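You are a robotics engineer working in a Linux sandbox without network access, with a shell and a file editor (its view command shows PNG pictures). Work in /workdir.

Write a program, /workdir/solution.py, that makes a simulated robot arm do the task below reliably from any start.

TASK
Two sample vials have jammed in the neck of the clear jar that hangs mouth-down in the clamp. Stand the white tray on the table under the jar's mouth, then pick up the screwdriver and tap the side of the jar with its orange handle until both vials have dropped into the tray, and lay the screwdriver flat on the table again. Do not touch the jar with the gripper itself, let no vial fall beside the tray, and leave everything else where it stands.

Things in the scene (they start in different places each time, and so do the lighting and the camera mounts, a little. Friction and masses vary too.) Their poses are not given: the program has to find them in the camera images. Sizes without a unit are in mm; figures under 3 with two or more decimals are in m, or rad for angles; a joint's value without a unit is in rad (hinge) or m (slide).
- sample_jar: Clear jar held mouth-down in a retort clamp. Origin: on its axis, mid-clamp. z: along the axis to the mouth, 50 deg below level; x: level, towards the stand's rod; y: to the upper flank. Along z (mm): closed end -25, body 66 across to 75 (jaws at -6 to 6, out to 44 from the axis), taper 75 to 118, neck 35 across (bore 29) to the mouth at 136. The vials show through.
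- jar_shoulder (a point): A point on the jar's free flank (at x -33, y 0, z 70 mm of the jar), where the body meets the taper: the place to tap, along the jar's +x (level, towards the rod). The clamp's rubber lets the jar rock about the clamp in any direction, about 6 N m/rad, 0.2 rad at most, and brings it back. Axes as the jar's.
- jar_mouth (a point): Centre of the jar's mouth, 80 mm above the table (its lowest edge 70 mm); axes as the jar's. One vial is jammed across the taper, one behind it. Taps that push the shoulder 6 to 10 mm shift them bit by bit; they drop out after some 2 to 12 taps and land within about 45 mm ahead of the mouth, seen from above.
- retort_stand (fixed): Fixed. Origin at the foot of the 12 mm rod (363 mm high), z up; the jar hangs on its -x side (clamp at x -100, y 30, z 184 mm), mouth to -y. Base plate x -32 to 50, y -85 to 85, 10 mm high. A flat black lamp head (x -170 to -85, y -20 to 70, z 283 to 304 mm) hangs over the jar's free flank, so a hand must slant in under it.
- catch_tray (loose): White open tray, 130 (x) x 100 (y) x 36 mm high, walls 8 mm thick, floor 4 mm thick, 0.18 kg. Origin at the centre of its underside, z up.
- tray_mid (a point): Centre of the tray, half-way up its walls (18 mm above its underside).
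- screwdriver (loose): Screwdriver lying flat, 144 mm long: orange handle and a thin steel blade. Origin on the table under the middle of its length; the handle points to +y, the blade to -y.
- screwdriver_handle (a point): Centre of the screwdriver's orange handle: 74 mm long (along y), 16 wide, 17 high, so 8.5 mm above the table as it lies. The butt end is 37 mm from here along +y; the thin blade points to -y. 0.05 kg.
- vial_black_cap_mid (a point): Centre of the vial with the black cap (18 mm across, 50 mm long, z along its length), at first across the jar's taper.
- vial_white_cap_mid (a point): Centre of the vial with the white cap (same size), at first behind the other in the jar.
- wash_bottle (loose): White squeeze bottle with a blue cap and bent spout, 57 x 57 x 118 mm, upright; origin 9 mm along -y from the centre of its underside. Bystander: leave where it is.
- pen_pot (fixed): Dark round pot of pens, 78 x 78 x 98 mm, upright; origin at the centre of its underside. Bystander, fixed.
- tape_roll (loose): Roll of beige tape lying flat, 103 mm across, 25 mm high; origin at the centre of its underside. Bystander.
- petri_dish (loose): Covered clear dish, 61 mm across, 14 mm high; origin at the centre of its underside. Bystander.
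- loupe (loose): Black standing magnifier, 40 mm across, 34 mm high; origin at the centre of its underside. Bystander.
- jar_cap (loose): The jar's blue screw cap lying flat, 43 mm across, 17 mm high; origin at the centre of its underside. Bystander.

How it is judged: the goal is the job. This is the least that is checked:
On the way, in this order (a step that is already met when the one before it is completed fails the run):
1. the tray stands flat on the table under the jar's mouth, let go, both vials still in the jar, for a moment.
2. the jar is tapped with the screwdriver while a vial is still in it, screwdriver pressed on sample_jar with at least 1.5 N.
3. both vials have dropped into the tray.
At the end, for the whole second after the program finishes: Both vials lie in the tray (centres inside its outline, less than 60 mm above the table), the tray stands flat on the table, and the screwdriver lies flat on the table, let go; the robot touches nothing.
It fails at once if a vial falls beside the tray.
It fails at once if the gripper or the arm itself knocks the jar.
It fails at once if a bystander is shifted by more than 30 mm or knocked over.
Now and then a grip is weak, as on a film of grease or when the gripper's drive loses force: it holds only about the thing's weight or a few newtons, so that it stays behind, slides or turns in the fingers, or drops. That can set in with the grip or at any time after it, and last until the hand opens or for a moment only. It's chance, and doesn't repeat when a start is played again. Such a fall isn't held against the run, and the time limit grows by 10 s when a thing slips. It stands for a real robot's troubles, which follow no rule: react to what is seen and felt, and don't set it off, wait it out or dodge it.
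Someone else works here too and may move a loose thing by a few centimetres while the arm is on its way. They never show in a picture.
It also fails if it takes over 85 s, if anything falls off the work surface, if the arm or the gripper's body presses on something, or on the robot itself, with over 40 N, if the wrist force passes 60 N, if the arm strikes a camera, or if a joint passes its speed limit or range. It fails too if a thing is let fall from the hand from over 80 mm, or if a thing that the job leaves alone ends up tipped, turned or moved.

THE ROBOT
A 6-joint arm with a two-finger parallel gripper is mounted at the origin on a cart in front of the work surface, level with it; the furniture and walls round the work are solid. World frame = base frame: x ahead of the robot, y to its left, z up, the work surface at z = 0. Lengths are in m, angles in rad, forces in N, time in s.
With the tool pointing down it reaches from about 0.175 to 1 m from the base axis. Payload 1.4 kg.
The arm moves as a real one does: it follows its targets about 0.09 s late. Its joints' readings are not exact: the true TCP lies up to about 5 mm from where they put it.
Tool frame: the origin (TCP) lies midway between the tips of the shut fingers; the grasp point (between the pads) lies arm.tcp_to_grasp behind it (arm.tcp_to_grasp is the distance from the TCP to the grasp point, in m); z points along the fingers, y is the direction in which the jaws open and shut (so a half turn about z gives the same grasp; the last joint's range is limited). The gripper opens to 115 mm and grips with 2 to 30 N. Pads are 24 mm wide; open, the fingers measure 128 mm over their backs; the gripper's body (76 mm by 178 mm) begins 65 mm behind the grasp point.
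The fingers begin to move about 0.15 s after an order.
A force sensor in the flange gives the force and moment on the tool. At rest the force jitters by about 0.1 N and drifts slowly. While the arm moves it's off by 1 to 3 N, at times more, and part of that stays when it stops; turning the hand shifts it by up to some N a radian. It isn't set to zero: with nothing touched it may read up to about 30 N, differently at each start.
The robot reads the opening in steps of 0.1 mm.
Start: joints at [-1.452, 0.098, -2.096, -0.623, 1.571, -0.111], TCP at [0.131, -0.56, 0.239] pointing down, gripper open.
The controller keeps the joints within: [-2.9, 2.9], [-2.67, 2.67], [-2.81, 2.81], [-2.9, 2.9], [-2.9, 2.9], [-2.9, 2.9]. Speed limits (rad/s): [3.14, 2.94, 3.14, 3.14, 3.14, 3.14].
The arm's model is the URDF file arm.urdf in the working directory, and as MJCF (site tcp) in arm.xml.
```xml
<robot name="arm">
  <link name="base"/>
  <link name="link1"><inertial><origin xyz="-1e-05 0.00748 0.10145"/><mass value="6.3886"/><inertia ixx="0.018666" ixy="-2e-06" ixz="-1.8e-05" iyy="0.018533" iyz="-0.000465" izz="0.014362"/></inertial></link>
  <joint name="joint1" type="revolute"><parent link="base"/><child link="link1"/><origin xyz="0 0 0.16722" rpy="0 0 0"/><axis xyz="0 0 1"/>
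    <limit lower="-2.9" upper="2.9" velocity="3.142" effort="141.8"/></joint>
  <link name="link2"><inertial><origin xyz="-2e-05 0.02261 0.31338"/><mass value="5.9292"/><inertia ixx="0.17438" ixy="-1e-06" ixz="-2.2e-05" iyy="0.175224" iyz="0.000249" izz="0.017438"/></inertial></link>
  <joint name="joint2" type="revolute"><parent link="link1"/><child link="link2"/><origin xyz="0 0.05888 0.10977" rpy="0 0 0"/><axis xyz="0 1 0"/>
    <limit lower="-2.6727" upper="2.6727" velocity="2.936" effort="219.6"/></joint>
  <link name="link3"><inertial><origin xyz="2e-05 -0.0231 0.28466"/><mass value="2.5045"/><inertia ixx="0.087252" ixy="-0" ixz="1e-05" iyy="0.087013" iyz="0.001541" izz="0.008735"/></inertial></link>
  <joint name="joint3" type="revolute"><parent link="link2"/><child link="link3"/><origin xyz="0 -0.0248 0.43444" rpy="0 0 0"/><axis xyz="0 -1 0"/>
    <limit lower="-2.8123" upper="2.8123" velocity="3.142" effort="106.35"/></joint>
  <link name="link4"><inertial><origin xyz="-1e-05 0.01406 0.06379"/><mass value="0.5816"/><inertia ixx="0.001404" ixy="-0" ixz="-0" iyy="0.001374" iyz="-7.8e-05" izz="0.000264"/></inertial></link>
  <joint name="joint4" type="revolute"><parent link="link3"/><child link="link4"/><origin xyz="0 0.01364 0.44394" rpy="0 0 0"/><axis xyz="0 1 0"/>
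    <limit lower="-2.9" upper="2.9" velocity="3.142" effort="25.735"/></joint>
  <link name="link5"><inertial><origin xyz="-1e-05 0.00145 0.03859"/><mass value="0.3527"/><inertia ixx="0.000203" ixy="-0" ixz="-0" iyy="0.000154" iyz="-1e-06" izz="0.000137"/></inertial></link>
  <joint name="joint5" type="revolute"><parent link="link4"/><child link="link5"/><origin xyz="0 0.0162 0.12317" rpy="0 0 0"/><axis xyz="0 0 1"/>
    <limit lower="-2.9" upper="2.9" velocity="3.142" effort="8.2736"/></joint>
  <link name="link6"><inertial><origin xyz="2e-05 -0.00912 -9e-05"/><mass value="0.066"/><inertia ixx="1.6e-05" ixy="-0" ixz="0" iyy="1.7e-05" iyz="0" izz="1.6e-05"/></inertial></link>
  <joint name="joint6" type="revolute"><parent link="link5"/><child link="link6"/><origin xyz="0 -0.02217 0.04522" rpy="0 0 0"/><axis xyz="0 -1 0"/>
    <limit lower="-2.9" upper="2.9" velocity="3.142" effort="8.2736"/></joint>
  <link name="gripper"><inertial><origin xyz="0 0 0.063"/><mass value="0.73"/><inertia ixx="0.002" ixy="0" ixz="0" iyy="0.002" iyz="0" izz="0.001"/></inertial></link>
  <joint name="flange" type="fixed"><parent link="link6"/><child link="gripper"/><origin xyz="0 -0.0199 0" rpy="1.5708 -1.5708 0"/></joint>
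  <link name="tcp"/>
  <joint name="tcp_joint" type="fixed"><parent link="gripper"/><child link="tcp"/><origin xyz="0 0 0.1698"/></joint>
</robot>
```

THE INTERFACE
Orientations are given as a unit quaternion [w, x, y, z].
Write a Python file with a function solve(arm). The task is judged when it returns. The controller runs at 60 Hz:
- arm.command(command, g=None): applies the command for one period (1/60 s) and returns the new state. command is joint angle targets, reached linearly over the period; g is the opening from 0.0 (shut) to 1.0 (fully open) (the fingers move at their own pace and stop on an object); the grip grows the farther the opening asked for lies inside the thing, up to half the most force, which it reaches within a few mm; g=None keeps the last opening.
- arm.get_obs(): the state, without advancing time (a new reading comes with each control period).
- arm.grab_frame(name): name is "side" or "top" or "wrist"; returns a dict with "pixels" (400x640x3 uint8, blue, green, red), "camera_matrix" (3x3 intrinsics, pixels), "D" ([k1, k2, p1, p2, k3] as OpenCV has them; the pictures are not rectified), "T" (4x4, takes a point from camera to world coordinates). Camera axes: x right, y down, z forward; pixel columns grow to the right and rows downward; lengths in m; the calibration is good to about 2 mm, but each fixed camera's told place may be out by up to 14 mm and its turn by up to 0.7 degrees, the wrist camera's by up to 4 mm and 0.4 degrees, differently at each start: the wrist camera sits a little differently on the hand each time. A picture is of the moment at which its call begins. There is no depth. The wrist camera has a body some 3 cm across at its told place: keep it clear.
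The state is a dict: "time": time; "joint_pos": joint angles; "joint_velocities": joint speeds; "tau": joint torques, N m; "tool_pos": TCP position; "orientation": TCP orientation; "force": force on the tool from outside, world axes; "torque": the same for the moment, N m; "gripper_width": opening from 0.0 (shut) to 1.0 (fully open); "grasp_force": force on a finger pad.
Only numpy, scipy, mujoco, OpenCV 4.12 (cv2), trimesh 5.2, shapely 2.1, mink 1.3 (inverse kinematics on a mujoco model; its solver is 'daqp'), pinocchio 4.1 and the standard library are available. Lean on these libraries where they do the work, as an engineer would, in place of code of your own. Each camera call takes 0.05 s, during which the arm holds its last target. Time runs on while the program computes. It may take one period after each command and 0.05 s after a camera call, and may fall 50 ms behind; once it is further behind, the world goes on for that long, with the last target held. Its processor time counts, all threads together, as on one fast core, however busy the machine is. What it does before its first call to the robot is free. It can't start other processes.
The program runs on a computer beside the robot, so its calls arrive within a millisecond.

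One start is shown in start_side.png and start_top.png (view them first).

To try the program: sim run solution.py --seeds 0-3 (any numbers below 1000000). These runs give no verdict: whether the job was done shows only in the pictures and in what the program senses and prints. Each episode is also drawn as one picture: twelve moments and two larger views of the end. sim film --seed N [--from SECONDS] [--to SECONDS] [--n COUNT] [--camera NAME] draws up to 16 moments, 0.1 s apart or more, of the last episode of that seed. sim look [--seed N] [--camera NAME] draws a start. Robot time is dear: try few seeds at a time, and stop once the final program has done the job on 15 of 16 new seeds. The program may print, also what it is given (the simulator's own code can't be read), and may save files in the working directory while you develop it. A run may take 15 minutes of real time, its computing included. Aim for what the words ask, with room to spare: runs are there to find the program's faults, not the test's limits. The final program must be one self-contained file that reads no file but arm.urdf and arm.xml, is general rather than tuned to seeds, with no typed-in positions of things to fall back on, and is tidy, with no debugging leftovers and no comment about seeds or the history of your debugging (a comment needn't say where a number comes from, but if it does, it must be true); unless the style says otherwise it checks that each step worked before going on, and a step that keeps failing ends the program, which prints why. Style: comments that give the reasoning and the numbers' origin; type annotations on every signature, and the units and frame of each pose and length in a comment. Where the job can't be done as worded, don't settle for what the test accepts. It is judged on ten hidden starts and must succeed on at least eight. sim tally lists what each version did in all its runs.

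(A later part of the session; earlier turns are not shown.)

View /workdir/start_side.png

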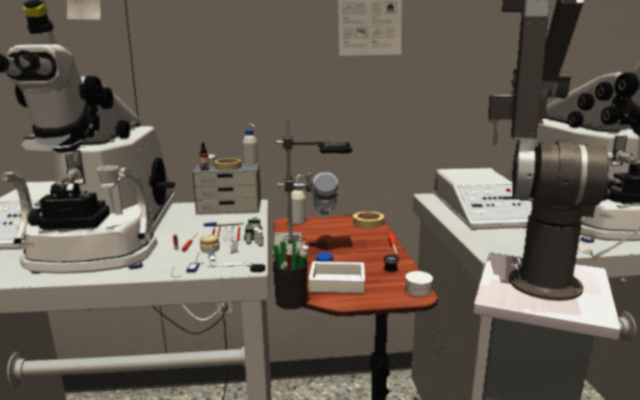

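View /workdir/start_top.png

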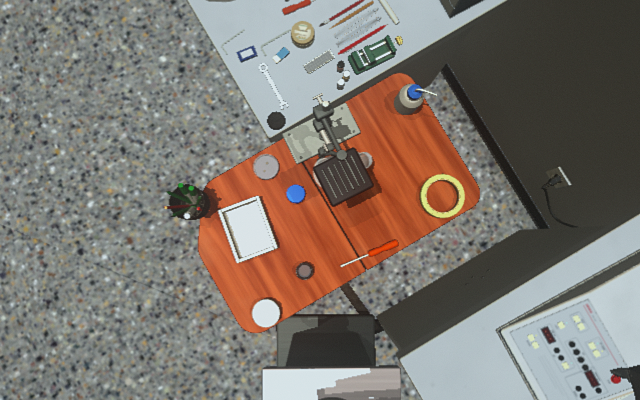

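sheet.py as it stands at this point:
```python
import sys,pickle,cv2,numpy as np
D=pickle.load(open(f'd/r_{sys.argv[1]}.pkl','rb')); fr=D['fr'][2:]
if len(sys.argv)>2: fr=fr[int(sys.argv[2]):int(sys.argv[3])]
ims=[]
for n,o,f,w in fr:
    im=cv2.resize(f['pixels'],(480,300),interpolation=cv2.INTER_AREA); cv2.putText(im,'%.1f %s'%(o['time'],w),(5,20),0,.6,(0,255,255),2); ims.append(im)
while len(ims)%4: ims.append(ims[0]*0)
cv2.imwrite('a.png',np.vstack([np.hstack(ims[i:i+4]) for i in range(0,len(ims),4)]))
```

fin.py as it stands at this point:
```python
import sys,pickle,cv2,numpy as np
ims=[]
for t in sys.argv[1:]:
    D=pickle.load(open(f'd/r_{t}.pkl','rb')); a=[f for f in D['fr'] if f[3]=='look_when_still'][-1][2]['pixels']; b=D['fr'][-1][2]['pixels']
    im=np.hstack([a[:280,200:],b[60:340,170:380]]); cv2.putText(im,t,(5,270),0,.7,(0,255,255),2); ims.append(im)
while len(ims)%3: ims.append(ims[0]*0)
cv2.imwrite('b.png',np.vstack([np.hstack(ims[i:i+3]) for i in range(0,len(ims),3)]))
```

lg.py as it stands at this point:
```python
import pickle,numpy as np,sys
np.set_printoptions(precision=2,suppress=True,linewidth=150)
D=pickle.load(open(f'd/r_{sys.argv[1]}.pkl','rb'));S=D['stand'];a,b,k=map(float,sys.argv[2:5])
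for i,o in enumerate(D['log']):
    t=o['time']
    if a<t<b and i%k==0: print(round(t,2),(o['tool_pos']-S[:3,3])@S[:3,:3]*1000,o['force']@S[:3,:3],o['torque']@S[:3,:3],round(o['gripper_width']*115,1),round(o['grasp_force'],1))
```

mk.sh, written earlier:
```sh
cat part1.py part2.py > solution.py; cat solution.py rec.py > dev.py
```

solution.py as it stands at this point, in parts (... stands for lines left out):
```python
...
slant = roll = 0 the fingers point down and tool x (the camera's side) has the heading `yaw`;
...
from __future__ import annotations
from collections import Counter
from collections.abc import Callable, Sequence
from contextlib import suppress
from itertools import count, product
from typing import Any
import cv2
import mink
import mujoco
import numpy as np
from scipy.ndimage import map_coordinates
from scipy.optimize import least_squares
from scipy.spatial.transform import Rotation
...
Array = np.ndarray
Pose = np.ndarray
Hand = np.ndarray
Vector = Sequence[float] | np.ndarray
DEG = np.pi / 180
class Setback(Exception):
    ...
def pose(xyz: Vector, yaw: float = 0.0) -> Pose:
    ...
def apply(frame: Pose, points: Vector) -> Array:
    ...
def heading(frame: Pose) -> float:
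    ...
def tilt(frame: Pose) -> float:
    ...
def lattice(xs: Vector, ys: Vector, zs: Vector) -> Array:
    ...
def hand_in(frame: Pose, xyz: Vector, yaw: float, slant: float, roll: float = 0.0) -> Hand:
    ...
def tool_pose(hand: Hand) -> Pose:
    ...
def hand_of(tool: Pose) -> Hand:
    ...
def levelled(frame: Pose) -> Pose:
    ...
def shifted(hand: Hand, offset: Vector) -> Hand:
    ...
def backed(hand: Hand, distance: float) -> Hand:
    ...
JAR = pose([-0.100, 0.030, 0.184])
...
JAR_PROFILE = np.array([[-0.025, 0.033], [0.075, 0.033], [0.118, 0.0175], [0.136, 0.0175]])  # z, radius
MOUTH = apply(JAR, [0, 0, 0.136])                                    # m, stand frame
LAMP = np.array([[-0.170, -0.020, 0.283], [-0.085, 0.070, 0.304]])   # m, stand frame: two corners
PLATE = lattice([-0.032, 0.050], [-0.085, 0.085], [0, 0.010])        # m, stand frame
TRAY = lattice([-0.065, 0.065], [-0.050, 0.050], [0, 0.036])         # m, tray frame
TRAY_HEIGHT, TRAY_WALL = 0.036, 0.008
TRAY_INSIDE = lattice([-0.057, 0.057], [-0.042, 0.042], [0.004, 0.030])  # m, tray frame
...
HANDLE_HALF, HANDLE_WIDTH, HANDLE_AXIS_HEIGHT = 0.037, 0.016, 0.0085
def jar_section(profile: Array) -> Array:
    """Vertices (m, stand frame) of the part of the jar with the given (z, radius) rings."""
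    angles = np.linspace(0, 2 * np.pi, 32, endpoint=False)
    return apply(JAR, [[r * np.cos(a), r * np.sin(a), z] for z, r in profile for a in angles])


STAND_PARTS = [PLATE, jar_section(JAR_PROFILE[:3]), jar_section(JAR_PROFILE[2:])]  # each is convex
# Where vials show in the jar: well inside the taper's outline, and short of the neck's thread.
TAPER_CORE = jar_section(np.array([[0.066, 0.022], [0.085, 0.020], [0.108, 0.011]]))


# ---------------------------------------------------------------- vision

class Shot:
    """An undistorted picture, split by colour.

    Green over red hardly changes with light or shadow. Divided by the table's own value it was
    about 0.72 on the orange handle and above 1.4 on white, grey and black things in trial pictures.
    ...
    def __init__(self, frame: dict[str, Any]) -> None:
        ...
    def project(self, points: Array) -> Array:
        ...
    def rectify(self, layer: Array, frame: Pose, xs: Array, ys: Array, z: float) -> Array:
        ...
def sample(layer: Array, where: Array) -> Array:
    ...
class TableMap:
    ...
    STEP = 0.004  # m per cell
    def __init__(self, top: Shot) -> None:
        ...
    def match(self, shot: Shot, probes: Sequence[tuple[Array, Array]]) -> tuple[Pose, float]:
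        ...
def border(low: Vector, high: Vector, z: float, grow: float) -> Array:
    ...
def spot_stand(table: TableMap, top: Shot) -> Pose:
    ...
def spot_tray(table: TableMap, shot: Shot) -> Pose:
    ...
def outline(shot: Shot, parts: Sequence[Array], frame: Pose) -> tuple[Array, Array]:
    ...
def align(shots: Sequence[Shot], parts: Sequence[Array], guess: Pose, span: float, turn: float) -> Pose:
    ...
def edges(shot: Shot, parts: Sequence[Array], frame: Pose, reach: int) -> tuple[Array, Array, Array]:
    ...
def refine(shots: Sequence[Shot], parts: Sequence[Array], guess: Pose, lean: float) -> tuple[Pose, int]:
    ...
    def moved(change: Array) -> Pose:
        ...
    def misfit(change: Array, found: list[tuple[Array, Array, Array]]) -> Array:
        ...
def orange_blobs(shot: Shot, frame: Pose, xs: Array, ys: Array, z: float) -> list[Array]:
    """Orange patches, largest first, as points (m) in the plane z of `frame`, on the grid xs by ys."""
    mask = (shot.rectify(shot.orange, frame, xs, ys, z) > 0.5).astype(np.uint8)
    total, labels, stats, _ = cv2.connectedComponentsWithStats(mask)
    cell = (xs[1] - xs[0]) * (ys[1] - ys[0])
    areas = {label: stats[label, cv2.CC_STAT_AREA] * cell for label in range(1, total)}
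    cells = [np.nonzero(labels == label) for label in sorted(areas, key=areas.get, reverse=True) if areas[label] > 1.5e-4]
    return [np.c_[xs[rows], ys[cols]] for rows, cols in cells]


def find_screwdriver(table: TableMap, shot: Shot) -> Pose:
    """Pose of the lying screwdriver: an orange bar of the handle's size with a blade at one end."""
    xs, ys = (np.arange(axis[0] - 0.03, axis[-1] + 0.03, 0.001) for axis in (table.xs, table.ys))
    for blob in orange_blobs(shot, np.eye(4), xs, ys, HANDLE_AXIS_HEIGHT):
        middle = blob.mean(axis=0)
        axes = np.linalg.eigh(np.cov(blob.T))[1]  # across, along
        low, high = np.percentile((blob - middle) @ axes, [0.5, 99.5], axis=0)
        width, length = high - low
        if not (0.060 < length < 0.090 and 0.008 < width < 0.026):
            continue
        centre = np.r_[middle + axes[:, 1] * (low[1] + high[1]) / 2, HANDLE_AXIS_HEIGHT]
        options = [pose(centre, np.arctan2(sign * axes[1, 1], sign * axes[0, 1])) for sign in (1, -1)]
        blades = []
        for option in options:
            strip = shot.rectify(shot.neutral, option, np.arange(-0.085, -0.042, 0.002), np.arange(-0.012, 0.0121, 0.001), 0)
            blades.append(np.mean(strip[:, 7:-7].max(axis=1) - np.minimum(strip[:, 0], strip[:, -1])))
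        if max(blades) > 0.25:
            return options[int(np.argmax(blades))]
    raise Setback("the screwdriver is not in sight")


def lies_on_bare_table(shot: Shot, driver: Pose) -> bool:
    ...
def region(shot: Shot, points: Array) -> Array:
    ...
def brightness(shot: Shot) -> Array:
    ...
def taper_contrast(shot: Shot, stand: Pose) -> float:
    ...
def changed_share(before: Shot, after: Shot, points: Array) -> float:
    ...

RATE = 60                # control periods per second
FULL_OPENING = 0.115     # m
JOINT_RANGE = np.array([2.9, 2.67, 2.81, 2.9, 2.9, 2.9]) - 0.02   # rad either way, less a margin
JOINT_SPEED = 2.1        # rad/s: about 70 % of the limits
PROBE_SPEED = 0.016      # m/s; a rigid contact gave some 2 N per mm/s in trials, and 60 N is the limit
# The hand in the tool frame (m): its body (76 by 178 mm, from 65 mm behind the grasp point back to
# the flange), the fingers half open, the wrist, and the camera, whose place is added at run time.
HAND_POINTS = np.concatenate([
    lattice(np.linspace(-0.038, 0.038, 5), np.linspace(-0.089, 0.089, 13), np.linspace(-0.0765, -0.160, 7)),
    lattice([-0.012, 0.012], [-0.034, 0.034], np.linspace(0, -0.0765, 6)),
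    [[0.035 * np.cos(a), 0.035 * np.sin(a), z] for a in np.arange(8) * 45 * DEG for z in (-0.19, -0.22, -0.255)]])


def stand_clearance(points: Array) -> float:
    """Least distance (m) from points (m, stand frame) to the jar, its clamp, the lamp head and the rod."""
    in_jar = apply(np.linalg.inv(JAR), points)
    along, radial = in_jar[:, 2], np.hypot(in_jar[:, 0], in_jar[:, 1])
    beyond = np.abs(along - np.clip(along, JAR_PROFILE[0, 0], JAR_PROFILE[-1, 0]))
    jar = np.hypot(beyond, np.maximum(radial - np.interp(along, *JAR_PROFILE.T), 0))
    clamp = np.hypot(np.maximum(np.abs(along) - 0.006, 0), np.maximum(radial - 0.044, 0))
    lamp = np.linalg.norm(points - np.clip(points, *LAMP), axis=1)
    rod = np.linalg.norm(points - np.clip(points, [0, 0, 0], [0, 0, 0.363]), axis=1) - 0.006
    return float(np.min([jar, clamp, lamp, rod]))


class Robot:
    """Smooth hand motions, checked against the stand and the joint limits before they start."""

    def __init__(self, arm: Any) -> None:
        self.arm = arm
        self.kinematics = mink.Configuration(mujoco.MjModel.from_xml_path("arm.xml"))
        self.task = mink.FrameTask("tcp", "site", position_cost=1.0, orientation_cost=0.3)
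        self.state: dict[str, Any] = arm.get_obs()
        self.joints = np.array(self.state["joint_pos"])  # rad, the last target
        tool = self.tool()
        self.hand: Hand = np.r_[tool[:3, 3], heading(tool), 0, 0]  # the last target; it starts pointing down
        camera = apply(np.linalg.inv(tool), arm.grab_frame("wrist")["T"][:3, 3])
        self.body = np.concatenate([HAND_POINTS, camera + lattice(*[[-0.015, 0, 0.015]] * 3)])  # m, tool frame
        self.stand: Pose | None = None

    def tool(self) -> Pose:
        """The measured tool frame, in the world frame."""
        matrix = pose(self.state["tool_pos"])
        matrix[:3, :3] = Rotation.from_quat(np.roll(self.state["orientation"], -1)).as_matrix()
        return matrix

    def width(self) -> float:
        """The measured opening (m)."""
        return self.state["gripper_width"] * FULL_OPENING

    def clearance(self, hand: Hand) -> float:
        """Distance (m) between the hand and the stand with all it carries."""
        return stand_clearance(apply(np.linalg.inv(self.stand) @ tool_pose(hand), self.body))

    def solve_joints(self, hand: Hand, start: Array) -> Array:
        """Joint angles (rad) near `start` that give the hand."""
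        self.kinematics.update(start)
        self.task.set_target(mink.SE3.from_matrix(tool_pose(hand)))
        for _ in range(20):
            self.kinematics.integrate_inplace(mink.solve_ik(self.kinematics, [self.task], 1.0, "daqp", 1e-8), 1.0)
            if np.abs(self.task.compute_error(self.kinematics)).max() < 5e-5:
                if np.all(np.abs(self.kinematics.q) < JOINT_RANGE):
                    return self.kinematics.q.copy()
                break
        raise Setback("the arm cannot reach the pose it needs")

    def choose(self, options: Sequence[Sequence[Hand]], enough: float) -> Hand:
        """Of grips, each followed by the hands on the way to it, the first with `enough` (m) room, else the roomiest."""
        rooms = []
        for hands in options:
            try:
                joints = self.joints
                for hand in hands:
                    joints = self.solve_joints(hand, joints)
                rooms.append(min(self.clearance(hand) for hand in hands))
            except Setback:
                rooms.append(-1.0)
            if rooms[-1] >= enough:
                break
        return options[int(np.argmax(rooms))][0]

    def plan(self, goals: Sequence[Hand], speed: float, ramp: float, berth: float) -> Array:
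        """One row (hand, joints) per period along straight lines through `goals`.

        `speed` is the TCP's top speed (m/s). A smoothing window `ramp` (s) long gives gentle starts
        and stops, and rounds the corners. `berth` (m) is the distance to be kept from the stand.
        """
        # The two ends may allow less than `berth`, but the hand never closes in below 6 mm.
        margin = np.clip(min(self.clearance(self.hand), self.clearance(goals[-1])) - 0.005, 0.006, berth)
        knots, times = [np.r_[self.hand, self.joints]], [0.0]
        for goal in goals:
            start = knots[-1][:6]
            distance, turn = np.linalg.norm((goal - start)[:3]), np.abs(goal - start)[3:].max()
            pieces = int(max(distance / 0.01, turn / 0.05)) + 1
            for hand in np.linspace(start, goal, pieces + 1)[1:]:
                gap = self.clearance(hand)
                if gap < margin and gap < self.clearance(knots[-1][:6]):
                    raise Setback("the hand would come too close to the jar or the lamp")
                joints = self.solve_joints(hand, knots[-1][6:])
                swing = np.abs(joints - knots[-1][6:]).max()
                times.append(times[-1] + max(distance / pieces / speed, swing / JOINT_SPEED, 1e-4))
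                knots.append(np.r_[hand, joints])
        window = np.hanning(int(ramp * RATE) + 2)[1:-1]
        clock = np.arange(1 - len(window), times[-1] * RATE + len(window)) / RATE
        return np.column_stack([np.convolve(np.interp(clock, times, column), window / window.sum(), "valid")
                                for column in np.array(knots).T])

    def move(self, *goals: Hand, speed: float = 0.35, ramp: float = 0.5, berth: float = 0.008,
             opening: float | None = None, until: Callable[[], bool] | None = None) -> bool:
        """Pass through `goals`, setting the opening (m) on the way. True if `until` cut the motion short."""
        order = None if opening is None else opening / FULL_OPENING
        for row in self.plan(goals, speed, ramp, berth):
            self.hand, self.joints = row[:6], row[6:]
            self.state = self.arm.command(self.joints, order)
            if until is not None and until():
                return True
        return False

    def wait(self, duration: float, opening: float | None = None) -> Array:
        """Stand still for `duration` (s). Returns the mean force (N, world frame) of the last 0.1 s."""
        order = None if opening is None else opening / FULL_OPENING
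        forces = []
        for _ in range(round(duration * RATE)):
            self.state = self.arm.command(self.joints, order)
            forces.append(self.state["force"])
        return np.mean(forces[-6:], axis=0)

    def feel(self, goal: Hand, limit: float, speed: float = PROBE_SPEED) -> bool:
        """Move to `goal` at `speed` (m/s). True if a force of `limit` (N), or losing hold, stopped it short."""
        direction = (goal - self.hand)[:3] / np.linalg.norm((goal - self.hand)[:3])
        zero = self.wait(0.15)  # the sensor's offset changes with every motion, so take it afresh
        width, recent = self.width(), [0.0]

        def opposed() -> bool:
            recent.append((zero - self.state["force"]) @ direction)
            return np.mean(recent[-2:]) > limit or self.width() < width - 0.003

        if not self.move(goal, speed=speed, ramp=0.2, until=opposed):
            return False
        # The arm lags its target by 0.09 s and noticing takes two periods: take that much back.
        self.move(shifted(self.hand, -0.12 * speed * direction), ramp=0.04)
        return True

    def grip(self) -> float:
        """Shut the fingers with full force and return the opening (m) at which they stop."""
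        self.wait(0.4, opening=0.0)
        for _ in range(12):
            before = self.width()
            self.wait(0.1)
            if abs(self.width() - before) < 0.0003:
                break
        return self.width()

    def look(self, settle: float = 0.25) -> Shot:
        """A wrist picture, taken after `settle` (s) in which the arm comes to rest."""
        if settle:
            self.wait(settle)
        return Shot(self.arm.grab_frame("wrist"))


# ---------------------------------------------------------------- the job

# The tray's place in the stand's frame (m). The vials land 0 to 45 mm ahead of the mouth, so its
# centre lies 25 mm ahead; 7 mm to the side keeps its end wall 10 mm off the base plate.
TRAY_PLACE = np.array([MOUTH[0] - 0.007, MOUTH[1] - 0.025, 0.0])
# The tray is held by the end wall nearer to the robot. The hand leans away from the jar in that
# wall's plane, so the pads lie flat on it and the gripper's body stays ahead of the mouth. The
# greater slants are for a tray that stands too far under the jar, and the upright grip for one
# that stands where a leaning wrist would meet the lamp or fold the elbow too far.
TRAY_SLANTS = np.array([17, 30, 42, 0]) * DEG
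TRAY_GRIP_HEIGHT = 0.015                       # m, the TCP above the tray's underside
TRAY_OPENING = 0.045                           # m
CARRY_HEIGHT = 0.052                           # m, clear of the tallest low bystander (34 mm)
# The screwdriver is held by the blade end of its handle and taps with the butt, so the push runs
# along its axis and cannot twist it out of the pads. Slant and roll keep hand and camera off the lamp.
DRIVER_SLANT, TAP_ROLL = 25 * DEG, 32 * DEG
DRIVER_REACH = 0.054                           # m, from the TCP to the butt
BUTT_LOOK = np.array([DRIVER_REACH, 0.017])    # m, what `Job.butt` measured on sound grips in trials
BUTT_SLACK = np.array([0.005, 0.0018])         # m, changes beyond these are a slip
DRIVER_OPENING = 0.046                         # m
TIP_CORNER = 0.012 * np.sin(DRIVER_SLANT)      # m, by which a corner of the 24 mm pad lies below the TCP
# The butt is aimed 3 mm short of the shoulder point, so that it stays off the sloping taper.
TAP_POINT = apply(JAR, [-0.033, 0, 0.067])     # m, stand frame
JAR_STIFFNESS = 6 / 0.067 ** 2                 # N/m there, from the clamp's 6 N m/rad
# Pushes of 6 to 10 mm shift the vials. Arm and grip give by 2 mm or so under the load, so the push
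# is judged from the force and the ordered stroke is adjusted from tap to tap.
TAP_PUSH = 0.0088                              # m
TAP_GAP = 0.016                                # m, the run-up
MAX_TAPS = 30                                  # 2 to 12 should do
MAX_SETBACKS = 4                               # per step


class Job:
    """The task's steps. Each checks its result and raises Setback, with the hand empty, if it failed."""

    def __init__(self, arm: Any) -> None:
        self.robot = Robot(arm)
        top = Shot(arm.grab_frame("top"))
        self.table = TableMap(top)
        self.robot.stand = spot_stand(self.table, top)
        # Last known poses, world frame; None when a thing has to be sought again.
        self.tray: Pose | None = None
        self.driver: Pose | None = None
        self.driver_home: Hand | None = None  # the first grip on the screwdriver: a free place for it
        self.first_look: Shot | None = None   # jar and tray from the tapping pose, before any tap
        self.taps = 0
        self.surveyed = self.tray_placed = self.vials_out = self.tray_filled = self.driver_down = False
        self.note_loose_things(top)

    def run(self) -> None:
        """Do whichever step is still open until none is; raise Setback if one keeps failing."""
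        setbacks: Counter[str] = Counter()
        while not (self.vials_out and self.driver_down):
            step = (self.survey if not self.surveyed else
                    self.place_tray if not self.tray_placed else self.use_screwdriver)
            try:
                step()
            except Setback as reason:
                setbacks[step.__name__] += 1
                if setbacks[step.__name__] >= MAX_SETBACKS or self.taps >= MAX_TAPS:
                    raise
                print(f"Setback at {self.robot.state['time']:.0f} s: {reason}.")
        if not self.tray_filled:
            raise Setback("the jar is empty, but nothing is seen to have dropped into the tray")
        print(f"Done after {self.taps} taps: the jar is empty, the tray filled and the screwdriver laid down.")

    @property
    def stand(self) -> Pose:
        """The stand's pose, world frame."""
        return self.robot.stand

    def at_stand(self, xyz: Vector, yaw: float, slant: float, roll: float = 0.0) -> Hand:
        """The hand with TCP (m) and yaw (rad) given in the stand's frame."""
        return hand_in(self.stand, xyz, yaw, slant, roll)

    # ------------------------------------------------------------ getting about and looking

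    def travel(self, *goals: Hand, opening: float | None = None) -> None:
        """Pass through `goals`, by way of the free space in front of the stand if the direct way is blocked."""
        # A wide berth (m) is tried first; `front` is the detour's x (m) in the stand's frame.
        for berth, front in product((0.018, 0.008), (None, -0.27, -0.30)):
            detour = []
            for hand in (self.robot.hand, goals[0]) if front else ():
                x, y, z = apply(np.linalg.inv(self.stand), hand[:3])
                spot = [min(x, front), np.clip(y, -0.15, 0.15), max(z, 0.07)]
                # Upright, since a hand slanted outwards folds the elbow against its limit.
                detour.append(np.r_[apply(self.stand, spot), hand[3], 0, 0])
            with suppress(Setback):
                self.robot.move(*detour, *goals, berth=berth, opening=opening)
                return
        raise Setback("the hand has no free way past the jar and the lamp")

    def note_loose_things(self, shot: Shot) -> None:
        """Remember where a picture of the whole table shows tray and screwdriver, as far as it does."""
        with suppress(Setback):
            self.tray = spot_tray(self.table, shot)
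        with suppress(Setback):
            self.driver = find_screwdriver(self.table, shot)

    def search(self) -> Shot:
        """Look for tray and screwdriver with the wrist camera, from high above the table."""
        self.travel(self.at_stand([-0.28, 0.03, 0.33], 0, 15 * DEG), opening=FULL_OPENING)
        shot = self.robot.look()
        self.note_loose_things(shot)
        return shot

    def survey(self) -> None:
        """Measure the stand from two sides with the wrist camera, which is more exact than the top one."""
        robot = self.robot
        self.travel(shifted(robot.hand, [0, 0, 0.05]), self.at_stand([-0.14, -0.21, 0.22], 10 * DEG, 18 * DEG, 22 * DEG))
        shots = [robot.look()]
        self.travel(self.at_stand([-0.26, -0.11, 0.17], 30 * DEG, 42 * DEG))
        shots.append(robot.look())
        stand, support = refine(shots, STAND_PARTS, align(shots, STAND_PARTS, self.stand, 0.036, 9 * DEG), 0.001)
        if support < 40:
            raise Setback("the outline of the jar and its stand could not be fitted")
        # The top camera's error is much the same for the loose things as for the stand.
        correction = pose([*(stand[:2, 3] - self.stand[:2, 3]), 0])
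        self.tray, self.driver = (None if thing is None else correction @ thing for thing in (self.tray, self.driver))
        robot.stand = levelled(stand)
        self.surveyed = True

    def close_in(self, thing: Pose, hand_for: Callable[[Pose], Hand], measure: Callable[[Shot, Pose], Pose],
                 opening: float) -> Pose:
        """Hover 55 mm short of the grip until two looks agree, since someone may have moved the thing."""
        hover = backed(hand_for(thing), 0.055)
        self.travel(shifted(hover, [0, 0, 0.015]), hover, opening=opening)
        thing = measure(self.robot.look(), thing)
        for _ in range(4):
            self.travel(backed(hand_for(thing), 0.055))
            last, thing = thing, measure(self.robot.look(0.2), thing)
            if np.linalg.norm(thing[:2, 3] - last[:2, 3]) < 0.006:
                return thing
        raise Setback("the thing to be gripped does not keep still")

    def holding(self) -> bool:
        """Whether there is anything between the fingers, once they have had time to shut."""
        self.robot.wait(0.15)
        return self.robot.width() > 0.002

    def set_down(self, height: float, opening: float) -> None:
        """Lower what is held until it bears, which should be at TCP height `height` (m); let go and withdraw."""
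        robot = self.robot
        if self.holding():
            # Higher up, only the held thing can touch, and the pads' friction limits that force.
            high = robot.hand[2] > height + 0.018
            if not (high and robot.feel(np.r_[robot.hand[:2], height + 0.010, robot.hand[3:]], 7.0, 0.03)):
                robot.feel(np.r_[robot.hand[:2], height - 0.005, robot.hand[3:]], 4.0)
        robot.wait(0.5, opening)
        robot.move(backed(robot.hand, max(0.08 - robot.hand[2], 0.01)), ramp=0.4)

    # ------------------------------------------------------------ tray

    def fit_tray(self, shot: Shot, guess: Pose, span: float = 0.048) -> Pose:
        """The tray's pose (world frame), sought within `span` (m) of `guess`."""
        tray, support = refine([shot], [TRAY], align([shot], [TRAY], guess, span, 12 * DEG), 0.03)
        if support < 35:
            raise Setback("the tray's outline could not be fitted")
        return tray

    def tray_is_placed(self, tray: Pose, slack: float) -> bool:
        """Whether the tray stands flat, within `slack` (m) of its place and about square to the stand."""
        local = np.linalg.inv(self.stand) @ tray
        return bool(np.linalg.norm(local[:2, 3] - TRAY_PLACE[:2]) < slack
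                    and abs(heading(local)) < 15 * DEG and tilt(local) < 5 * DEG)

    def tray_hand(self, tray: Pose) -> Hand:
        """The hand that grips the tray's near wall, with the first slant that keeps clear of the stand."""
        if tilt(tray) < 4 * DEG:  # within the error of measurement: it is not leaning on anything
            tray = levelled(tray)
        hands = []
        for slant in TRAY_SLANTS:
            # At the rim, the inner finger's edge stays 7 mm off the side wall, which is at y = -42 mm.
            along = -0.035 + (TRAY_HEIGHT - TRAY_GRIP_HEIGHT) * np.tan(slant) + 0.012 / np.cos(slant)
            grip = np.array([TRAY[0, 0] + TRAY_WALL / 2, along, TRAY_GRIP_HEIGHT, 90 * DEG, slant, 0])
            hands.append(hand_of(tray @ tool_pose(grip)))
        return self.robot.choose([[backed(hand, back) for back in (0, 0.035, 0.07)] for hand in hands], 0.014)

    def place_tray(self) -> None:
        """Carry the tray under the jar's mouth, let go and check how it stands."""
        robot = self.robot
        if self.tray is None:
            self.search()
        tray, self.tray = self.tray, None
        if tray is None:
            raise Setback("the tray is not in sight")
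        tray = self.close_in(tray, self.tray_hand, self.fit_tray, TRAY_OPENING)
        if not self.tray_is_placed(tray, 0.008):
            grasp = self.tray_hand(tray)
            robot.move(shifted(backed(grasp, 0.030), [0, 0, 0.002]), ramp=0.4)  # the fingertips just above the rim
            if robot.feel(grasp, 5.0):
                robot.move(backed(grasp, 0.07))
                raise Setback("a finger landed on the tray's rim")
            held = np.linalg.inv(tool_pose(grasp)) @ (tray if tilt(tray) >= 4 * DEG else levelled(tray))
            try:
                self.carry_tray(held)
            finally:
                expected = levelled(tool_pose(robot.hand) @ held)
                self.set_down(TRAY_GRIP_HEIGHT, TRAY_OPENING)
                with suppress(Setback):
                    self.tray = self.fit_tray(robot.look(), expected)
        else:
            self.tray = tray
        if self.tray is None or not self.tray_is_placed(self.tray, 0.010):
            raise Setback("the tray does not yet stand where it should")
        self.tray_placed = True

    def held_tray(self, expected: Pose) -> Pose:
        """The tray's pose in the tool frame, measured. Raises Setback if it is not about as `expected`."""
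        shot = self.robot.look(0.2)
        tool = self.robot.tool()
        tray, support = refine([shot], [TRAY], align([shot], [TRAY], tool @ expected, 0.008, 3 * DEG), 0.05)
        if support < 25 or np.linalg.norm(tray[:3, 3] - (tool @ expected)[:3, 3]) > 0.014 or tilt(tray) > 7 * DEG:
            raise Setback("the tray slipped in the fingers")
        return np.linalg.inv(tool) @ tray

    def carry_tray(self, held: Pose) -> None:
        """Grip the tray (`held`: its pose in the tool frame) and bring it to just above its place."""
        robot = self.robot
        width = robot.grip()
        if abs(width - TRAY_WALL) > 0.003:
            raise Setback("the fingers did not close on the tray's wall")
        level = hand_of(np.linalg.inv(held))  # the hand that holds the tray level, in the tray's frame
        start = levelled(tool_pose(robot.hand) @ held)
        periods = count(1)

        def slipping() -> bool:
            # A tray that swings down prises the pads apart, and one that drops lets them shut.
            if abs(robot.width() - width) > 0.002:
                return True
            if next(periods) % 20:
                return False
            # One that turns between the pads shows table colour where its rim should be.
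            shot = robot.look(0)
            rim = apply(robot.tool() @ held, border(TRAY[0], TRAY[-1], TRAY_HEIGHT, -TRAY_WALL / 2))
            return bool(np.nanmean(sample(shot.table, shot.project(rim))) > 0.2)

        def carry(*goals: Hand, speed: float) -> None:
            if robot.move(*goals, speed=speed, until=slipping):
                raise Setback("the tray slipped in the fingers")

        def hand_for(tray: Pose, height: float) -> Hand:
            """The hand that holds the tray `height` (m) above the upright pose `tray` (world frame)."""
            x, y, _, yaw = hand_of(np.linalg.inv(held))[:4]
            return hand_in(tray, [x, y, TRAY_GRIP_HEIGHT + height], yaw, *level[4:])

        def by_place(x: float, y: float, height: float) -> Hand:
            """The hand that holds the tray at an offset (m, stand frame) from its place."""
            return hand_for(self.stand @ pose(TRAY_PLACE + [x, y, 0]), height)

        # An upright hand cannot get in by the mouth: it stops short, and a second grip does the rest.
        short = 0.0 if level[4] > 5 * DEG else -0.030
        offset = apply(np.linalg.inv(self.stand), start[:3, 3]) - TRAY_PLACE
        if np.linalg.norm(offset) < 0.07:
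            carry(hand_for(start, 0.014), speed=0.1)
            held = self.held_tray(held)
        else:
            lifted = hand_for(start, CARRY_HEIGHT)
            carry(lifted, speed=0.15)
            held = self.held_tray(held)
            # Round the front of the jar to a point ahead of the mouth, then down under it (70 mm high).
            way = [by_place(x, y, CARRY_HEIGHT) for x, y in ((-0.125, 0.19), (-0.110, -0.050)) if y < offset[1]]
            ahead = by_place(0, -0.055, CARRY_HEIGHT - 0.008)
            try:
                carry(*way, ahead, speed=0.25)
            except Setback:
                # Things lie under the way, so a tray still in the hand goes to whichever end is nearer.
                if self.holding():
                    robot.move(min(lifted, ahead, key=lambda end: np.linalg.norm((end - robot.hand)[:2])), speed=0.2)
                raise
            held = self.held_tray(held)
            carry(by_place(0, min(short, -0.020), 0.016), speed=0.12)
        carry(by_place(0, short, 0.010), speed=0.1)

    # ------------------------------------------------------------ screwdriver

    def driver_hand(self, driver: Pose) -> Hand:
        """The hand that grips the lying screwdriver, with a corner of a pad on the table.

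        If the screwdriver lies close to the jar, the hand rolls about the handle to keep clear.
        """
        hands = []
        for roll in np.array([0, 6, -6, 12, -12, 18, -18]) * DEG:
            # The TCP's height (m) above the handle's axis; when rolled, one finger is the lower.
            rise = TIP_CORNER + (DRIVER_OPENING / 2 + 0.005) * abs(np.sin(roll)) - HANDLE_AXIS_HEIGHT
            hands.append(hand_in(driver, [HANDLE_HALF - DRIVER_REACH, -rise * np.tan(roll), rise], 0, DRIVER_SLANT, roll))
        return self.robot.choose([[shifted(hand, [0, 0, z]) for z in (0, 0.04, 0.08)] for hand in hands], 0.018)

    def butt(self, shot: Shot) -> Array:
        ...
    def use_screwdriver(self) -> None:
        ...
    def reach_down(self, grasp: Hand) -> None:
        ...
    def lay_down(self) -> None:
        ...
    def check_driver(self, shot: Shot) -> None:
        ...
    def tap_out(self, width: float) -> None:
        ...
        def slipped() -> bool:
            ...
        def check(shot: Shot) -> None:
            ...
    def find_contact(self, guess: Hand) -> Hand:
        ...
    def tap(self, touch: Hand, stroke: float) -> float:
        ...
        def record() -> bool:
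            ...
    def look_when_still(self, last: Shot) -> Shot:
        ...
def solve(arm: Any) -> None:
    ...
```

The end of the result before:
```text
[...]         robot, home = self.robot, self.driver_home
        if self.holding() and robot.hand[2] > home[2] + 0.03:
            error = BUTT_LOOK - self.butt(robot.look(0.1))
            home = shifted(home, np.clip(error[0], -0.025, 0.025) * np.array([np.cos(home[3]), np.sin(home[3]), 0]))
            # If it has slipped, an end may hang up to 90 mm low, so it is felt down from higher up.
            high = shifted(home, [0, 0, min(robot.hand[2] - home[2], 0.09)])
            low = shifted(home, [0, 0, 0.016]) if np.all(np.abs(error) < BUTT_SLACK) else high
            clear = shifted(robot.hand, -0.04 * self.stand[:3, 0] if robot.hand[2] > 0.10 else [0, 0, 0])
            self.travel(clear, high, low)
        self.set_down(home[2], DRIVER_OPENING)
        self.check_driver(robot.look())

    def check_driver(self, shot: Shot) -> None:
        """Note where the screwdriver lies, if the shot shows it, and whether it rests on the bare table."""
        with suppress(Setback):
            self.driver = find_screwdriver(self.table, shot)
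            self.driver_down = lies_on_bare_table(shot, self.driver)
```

```bash
cd /workdir; cat > t10.py <<'E'
from solution import *
import pickle
o,fr=pickle.load(open('d/p0_0.pkl','rb')); ims=[]
for s in range(2,51):
    f=dict(fr['top']); f['pixels']=cv2.imread(f'pics/look_{s}.png'); sh=Shot(f); tm=TableMap(sh); st=spot_stand(tm,sh)
    st,_=refine([sh],STAND_PARTS[:1],st,.001)
    xs=np.arange(-.32,.1,.002); ys=np.arange(-.3,-.1,.002); m=sh.rectify(sh.neutral,st,xs,ys,0)>.5
    X,Y=np.meshgrid(xs,ys,indexing='ij'); r=[]
    for sel in (X>-.12,X<=-.12):
        for dy in (0,-.03,-.055):
            c=TRAY_PLACE+[0,dy,0]; d=np.hypot(np.maximum(abs(X-c[0])-.065,0),np.maximum(abs(Y-c[1])-.05,0)); k=m&sel&~((Y>-.125)&(X>-.05)); r.append(int(d[k].min()*1000))
    ims.append((r[2],s,int(heading(st)/DEG),r))
for i in sorted(ims)[:10]: print(i[1:])
print('tape'); 
for i in sorted(ims,key=lambda i:i[3][5])[:6]: print(i[1:])
E
python t10.py
```

```text
(9, 21, [32, 6, 0, 53, 46, 45])
(14, 26, [35, 5, 0, 54, 51, 51])
(35, 26, [47, 19, 0, 47, 43, 43])
(42, 18, [48, 20, 0, 39, 24, 19])
(43, 25, [36, 10, 0, 38, 35, 35])
(44, 28, [31, 5, 0, 27, 18, 17])
(45, 24, [43, 16, 0, 48, 40, 39])
(50, 26, [45, 15, 0, 61, 56, 55])
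(37, 19, [55, 28, 6, 64, 49, 42])
(41, 23, [59, 30, 6, 66, 58, 57])
tape
(3, 17, [74, 58, 53, 30, 4, 0])
(6, 10, [59, 42, 36, 44, 17, 0])
(17, 12, [50, 40, 40, 42, 17, 0])
(24, 15, [57, 38, 30, 35, 12, 0])
(25, 10, [59, 54, 54, 32, 3, 0])
(31, 14, [25, 18, 18, 22, 4, 0])
```

```bash
cd /workdir; python - <<'E'
s=open('part2.py').read()
a=s.index("        # An upright hand cannot get in");b=s.index("    # ------------------------------------------------------------ screwdriver")
s=s[:a]+'''        # An upright hand cannot get in by the mouth: it stops short, and a second grip does the rest.
        short = 0.0 if level[4] > 5 * DEG else -0.018
        offset = apply(np.linalg.inv(self.stand), start[:3, 3]) - TRAY_PLACE
        under_jar = offset[0] > -0.09 and offset[1] < 0.09
        lifted = hand_for(start, 0.020 if under_jar else CARRY_HEIGHT)
        carry(lifted, speed=0.15)
        held = self.held_tray(held)
        if under_jar:
            carry(by_place(0, short, 0.014), speed=0.1)
            return
        # Along the front of the jar, then in beneath it. 25 mm ahead of its place the tray passes under
        # a part of the mouth that is 80 mm high, so it can still keep above the tape roll (25 mm).
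        # Farther ahead it could meet the tall bottle or pen pot.
        along = [by_place(-0.125, 0.19, CARRY_HEIGHT)] if offset[1] > 0.19 else []
        corner = by_place(-0.110, -0.025, CARRY_HEIGHT)
        inwards = [by_place(-0.085, -0.025, 0.033), by_place(-0.010, -0.025, 0.033), by_place(0, short, 0.010)]
        try:
            carry(*along, corner, speed=0.25)
            carry(*inwards, speed=0.12)
        except Setback:
            # Things lie under the way, so a tray still in the hand goes back or on, whichever is nearer.
            if self.holding():
                back = np.linalg.norm((lifted - robot.hand)[:2]) < np.linalg.norm((corner - robot.hand)[:2])
                onwards = [goal for goal in (corner, *inwards) if (goal - robot.hand)[:3] @ self.stand[:3, 0] > 0]
                for goal in [lifted] if back else onwards:
                    robot.move(goal, speed=0.2, ramp=0.3)
            raise

'''+s[b:]
s=s.replace("TRAY_OPENING = 0.045                           # m","TRAY_OPENING = 0.030                           # m; any wider and the outer finger nears the tape roll")
s=s.replace('''"""Of grips, each followed by the hands on the way to it, the first with `enough` (m) room, else the roomiest."""''','''"""The first grip with `enough` (m) room, else the roomiest. An option is a grip and hands on its way."""''')
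s=s.replace('''        self.travel(shifted(robot.hand, [0, 0, 0.05]), self.at_stand([-0.14, -0.21, 0.22], 10 * DEG, 18 * DEG, 22 * DEG))
''','''        above_mouth = self.at_stand([-0.14, -0.21, 0.22], 10 * DEG, 18 * DEG, 22 * DEG)
        self.travel(shifted(robot.hand, [0, 0, 0.05]), above_mouth)
''')
s=s.replace('''            hands.append(hand_in(driver, [HANDLE_HALF - DRIVER_REACH, -rise * np.tan(roll), rise], 0, DRIVER_SLANT, roll))
''','''            tcp = [HANDLE_HALF - DRIVER_REACH, -rise * np.tan(roll), rise]  # m, screwdriver frame
            hands.append(hand_in(driver, tcp, 0, DRIVER_SLANT, roll))
''')
s=s.replace("on sound grips in trials","on most sound grips in trials")
s=s.replace("and cannot twist it out of the pads","and hardly twists it in the pads")
s=s.replace("the fingers half open, the wrist, and the camera, whose place is added at run time.","the fingers half open, and the wrist, whose size is judged from pictures.")
open('part2.py','w').write(s)
s=open('part1.py').read()
s=s.replace('''    cells = [np.nonzero(labels == label) for label in sorted(areas, key=areas.get, reverse=True) if areas[label] > 1.5e-4]
''','''    large = [label for label in areas if areas[label] > 1.5e-4]  # m^2, an eighth of the handle
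    cells = [np.nonzero(labels == label) for label in sorted(large, key=areas.get, reverse=True)]
''').replace('''        blades = []
''','''        # The blade is a thin neutral streak beyond the handle's end, with table on at least one side.
        blades, along, across = [], np.arange(-0.085, -0.042, 0.002), np.linspace(-0.012, 0.012, 25)
''').replace("option, np.arange(-0.085, -0.042, 0.002), np.arange(-0.012, 0.0121, 0.001), 0)","option, along, across, 0)")
s=s.replace("and above 1.4 on white, grey and black things in trial pictures","and 1.4 or more on most other things in trial pictures")
open('part1.py','w').write(s)
E
sh mk.sh; awk 'length>120{print FNR}' solution.py; for i in 0 1 2 9; do python t7.py $i > o$i.txt 2>&1 & done; wait; wc -l o[0129].txt; cat o[0129].txt | grep -v '^[^|]*not yet[^|]*| Done'; sim run dev.py --seeds 14,31; 
```

```text
   1 o0.txt
   6 o1.txt
   1 o2.txt
   4 o9.txt
  12 total
seed 14: ran (45.66 s, 0.26 s of it while the program computed)
  peaks (forces smoothed over 0.04 s; joint_speed as a share of its limit): {'wrist_N': 13.63, 'joint_speed': 0.67}
  printed:
    tag 320
    Done after 7 taps: the jar is empty, the tray filled and the screwdriver laid down.
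    survey@0.0 place_tray@4.2 carry_tray@9.9 set_down@16.1 use_screwdriver@18.6 tap_out@25.7 lay_down@39.1 set_down@41.4
seed 31: ran (45.38 s, 0.26 s of it while the program computed)
  peaks (forces smoothed over 0.04 s; joint_speed as a share of its limit): {'wrist_N': 17.57, 'joint_speed': 0.66}; upsets: ['catch_tray was moved 18 mm at 5.0 s']
  printed:
    tag 5466
    Done after 7 taps: the jar is empty, the tray filled and the screwdriver laid down.
    survey@0.0 place_tray@4.2 carry_tray@9.8 set_down@15.9 use_screwdriver@18.4 tap_out@25.2 lay_down@39.1 set_down@41.1
seed 14 drawn, picture: /workdir/pics/film_29_14.png
seed 31 drawn, picture: /workdir/pics/film_29_31.png
2 run
```

```bash
cd /workdir; python sheet.py 320 8 24; python fin.py 320 5466; python lg.py 320 12 16.2 8
```

View /workdir/a.png

View /workdir/b.png

```text
12.05 [-225.04  263.28   65.65] [ 5.4   3.09 -2.59] [-0.14  0.15 -0.03] 7.9 15.0
12.23 [-237.98  229.66   66.85] [ 6.59  3.41 -2.46] [-0.15  0.09 -0.04] 7.9 15.0
12.37 [-249.52  204.84   65.59] [ 5.57  2.55 -2.54] [-0.2   0.16 -0.01] 7.9 15.0
12.5 [-261.59  173.49   66.21] [ 5.16  1.05 -3.42] [-0.23  0.12 -0.01] 7.9 15.0
12.68 [-274.27  141.61   66.48] [ 6.18  2.49 -2.03] [-0.18  0.11 -0.02] 7.9 15.0
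12.82 [-285.72  112.32   66.45] [ 5.73  2.04 -2.69] [-0.23  0.13  0.01] 7.9 15.0
13.0 [-290.72   72.91   68.36] [ 5.28  2.79 -2.45] [-0.24  0.03 -0.02] 7.9 15.0
13.13 [-292.16   48.35   67.17] [ 5.13  3.07 -3.05] [-0.2   0.11  0.01] 7.9 15.0
13.27 [-288.91   13.73   67.6 ] [ 4.73  1.89 -2.67] [-0.26  0.08 -0.02] 7.9 15.0
13.45 [-286.99  -19.87   66.85] [ 4.1   2.35 -2.3 ] [-0.16  0.11  0.02] 7.9 15.0
13.58 [-284.85  -51.48   67.12] [ 5.12  1.54 -2.47] [-0.23  0.08  0.  ] 7.9 15.0
13.77 [-280.8   -92.62   67.48] [ 4.92  2.28 -2.31] [-0.3   0.04 -0.04] 7.9 15.0
13.9 [-281.13 -109.88   66.46] [ 5.11  1.68 -3.12] [-0.28  0.09  0.  ] 7.9 15.0
14.03 [-279.43 -123.21   67.1 ] [ 5.55  1.43 -3.24] [-0.32  0.07 -0.01] 7.9 15.0
14.22 [-280.22 -122.96   66.23] [ 5.15  2.42 -3.  ] [-0.24  0.09 -0.01] 7.9 15.0
14.35 [-280.2  -122.93   66.27] [ 4.84  2.41 -2.96] [-0.24  0.1   0.01] 7.9 15.0
14.53 [-275.   -124.12   63.98] [ 3.63  1.89 -2.91] [-0.26  0.11  0.  ] 7.9 15.0
14.67 [-266.28 -124.18   57.87] [ 4.08  1.68 -2.21] [-0.24  0.12  0.01] 7.9 15.0
14.8 [-252.7  -123.61   49.53] [ 3.98  1.91 -3.46] [-0.26  0.09  0.01] 7.9 15.0
14.98 [-236.88 -123.7    47.18] [ 3.73  1.81 -2.22] [-0.25  0.13  0.01] 7.9 15.0
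15.12 [-221.09 -124.26   48.74] [ 5.76  0.96 -1.87] [-0.24  0.09 -0.  ] 7.9 15.0
15.3 [-201.56 -124.76   48.44] [ 5.1   1.93 -2.73] [-0.28  0.09 -0.01] 7.9 15.0
15.43 [-190.7  -122.77   47.13] [ 4.46  1.96 -2.21] [-0.27  0.09 -0.  ] 7.9 15.0
15.57 [-178.59 -118.78   43.21] [ 4.59  0.95 -1.85] [-0.28  0.05 -0.01] 7.9 15.0
15.75 [-173.56 -108.09   33.2 ] [ 4.33  2.07 -2.7 ] [-0.26  0.09  0.01] 7.9 15.0
15.88 [-171.18 -100.68   26.74] [ 4.59  2.47 -3.15] [-0.22  0.08 -0.  ] 7.9 15.0
16.07 [-170.14  -98.37   24.4 ] [ 4.78  2.   -2.64] [-0.26  0.08 -0.01] 7.9 15.0
```

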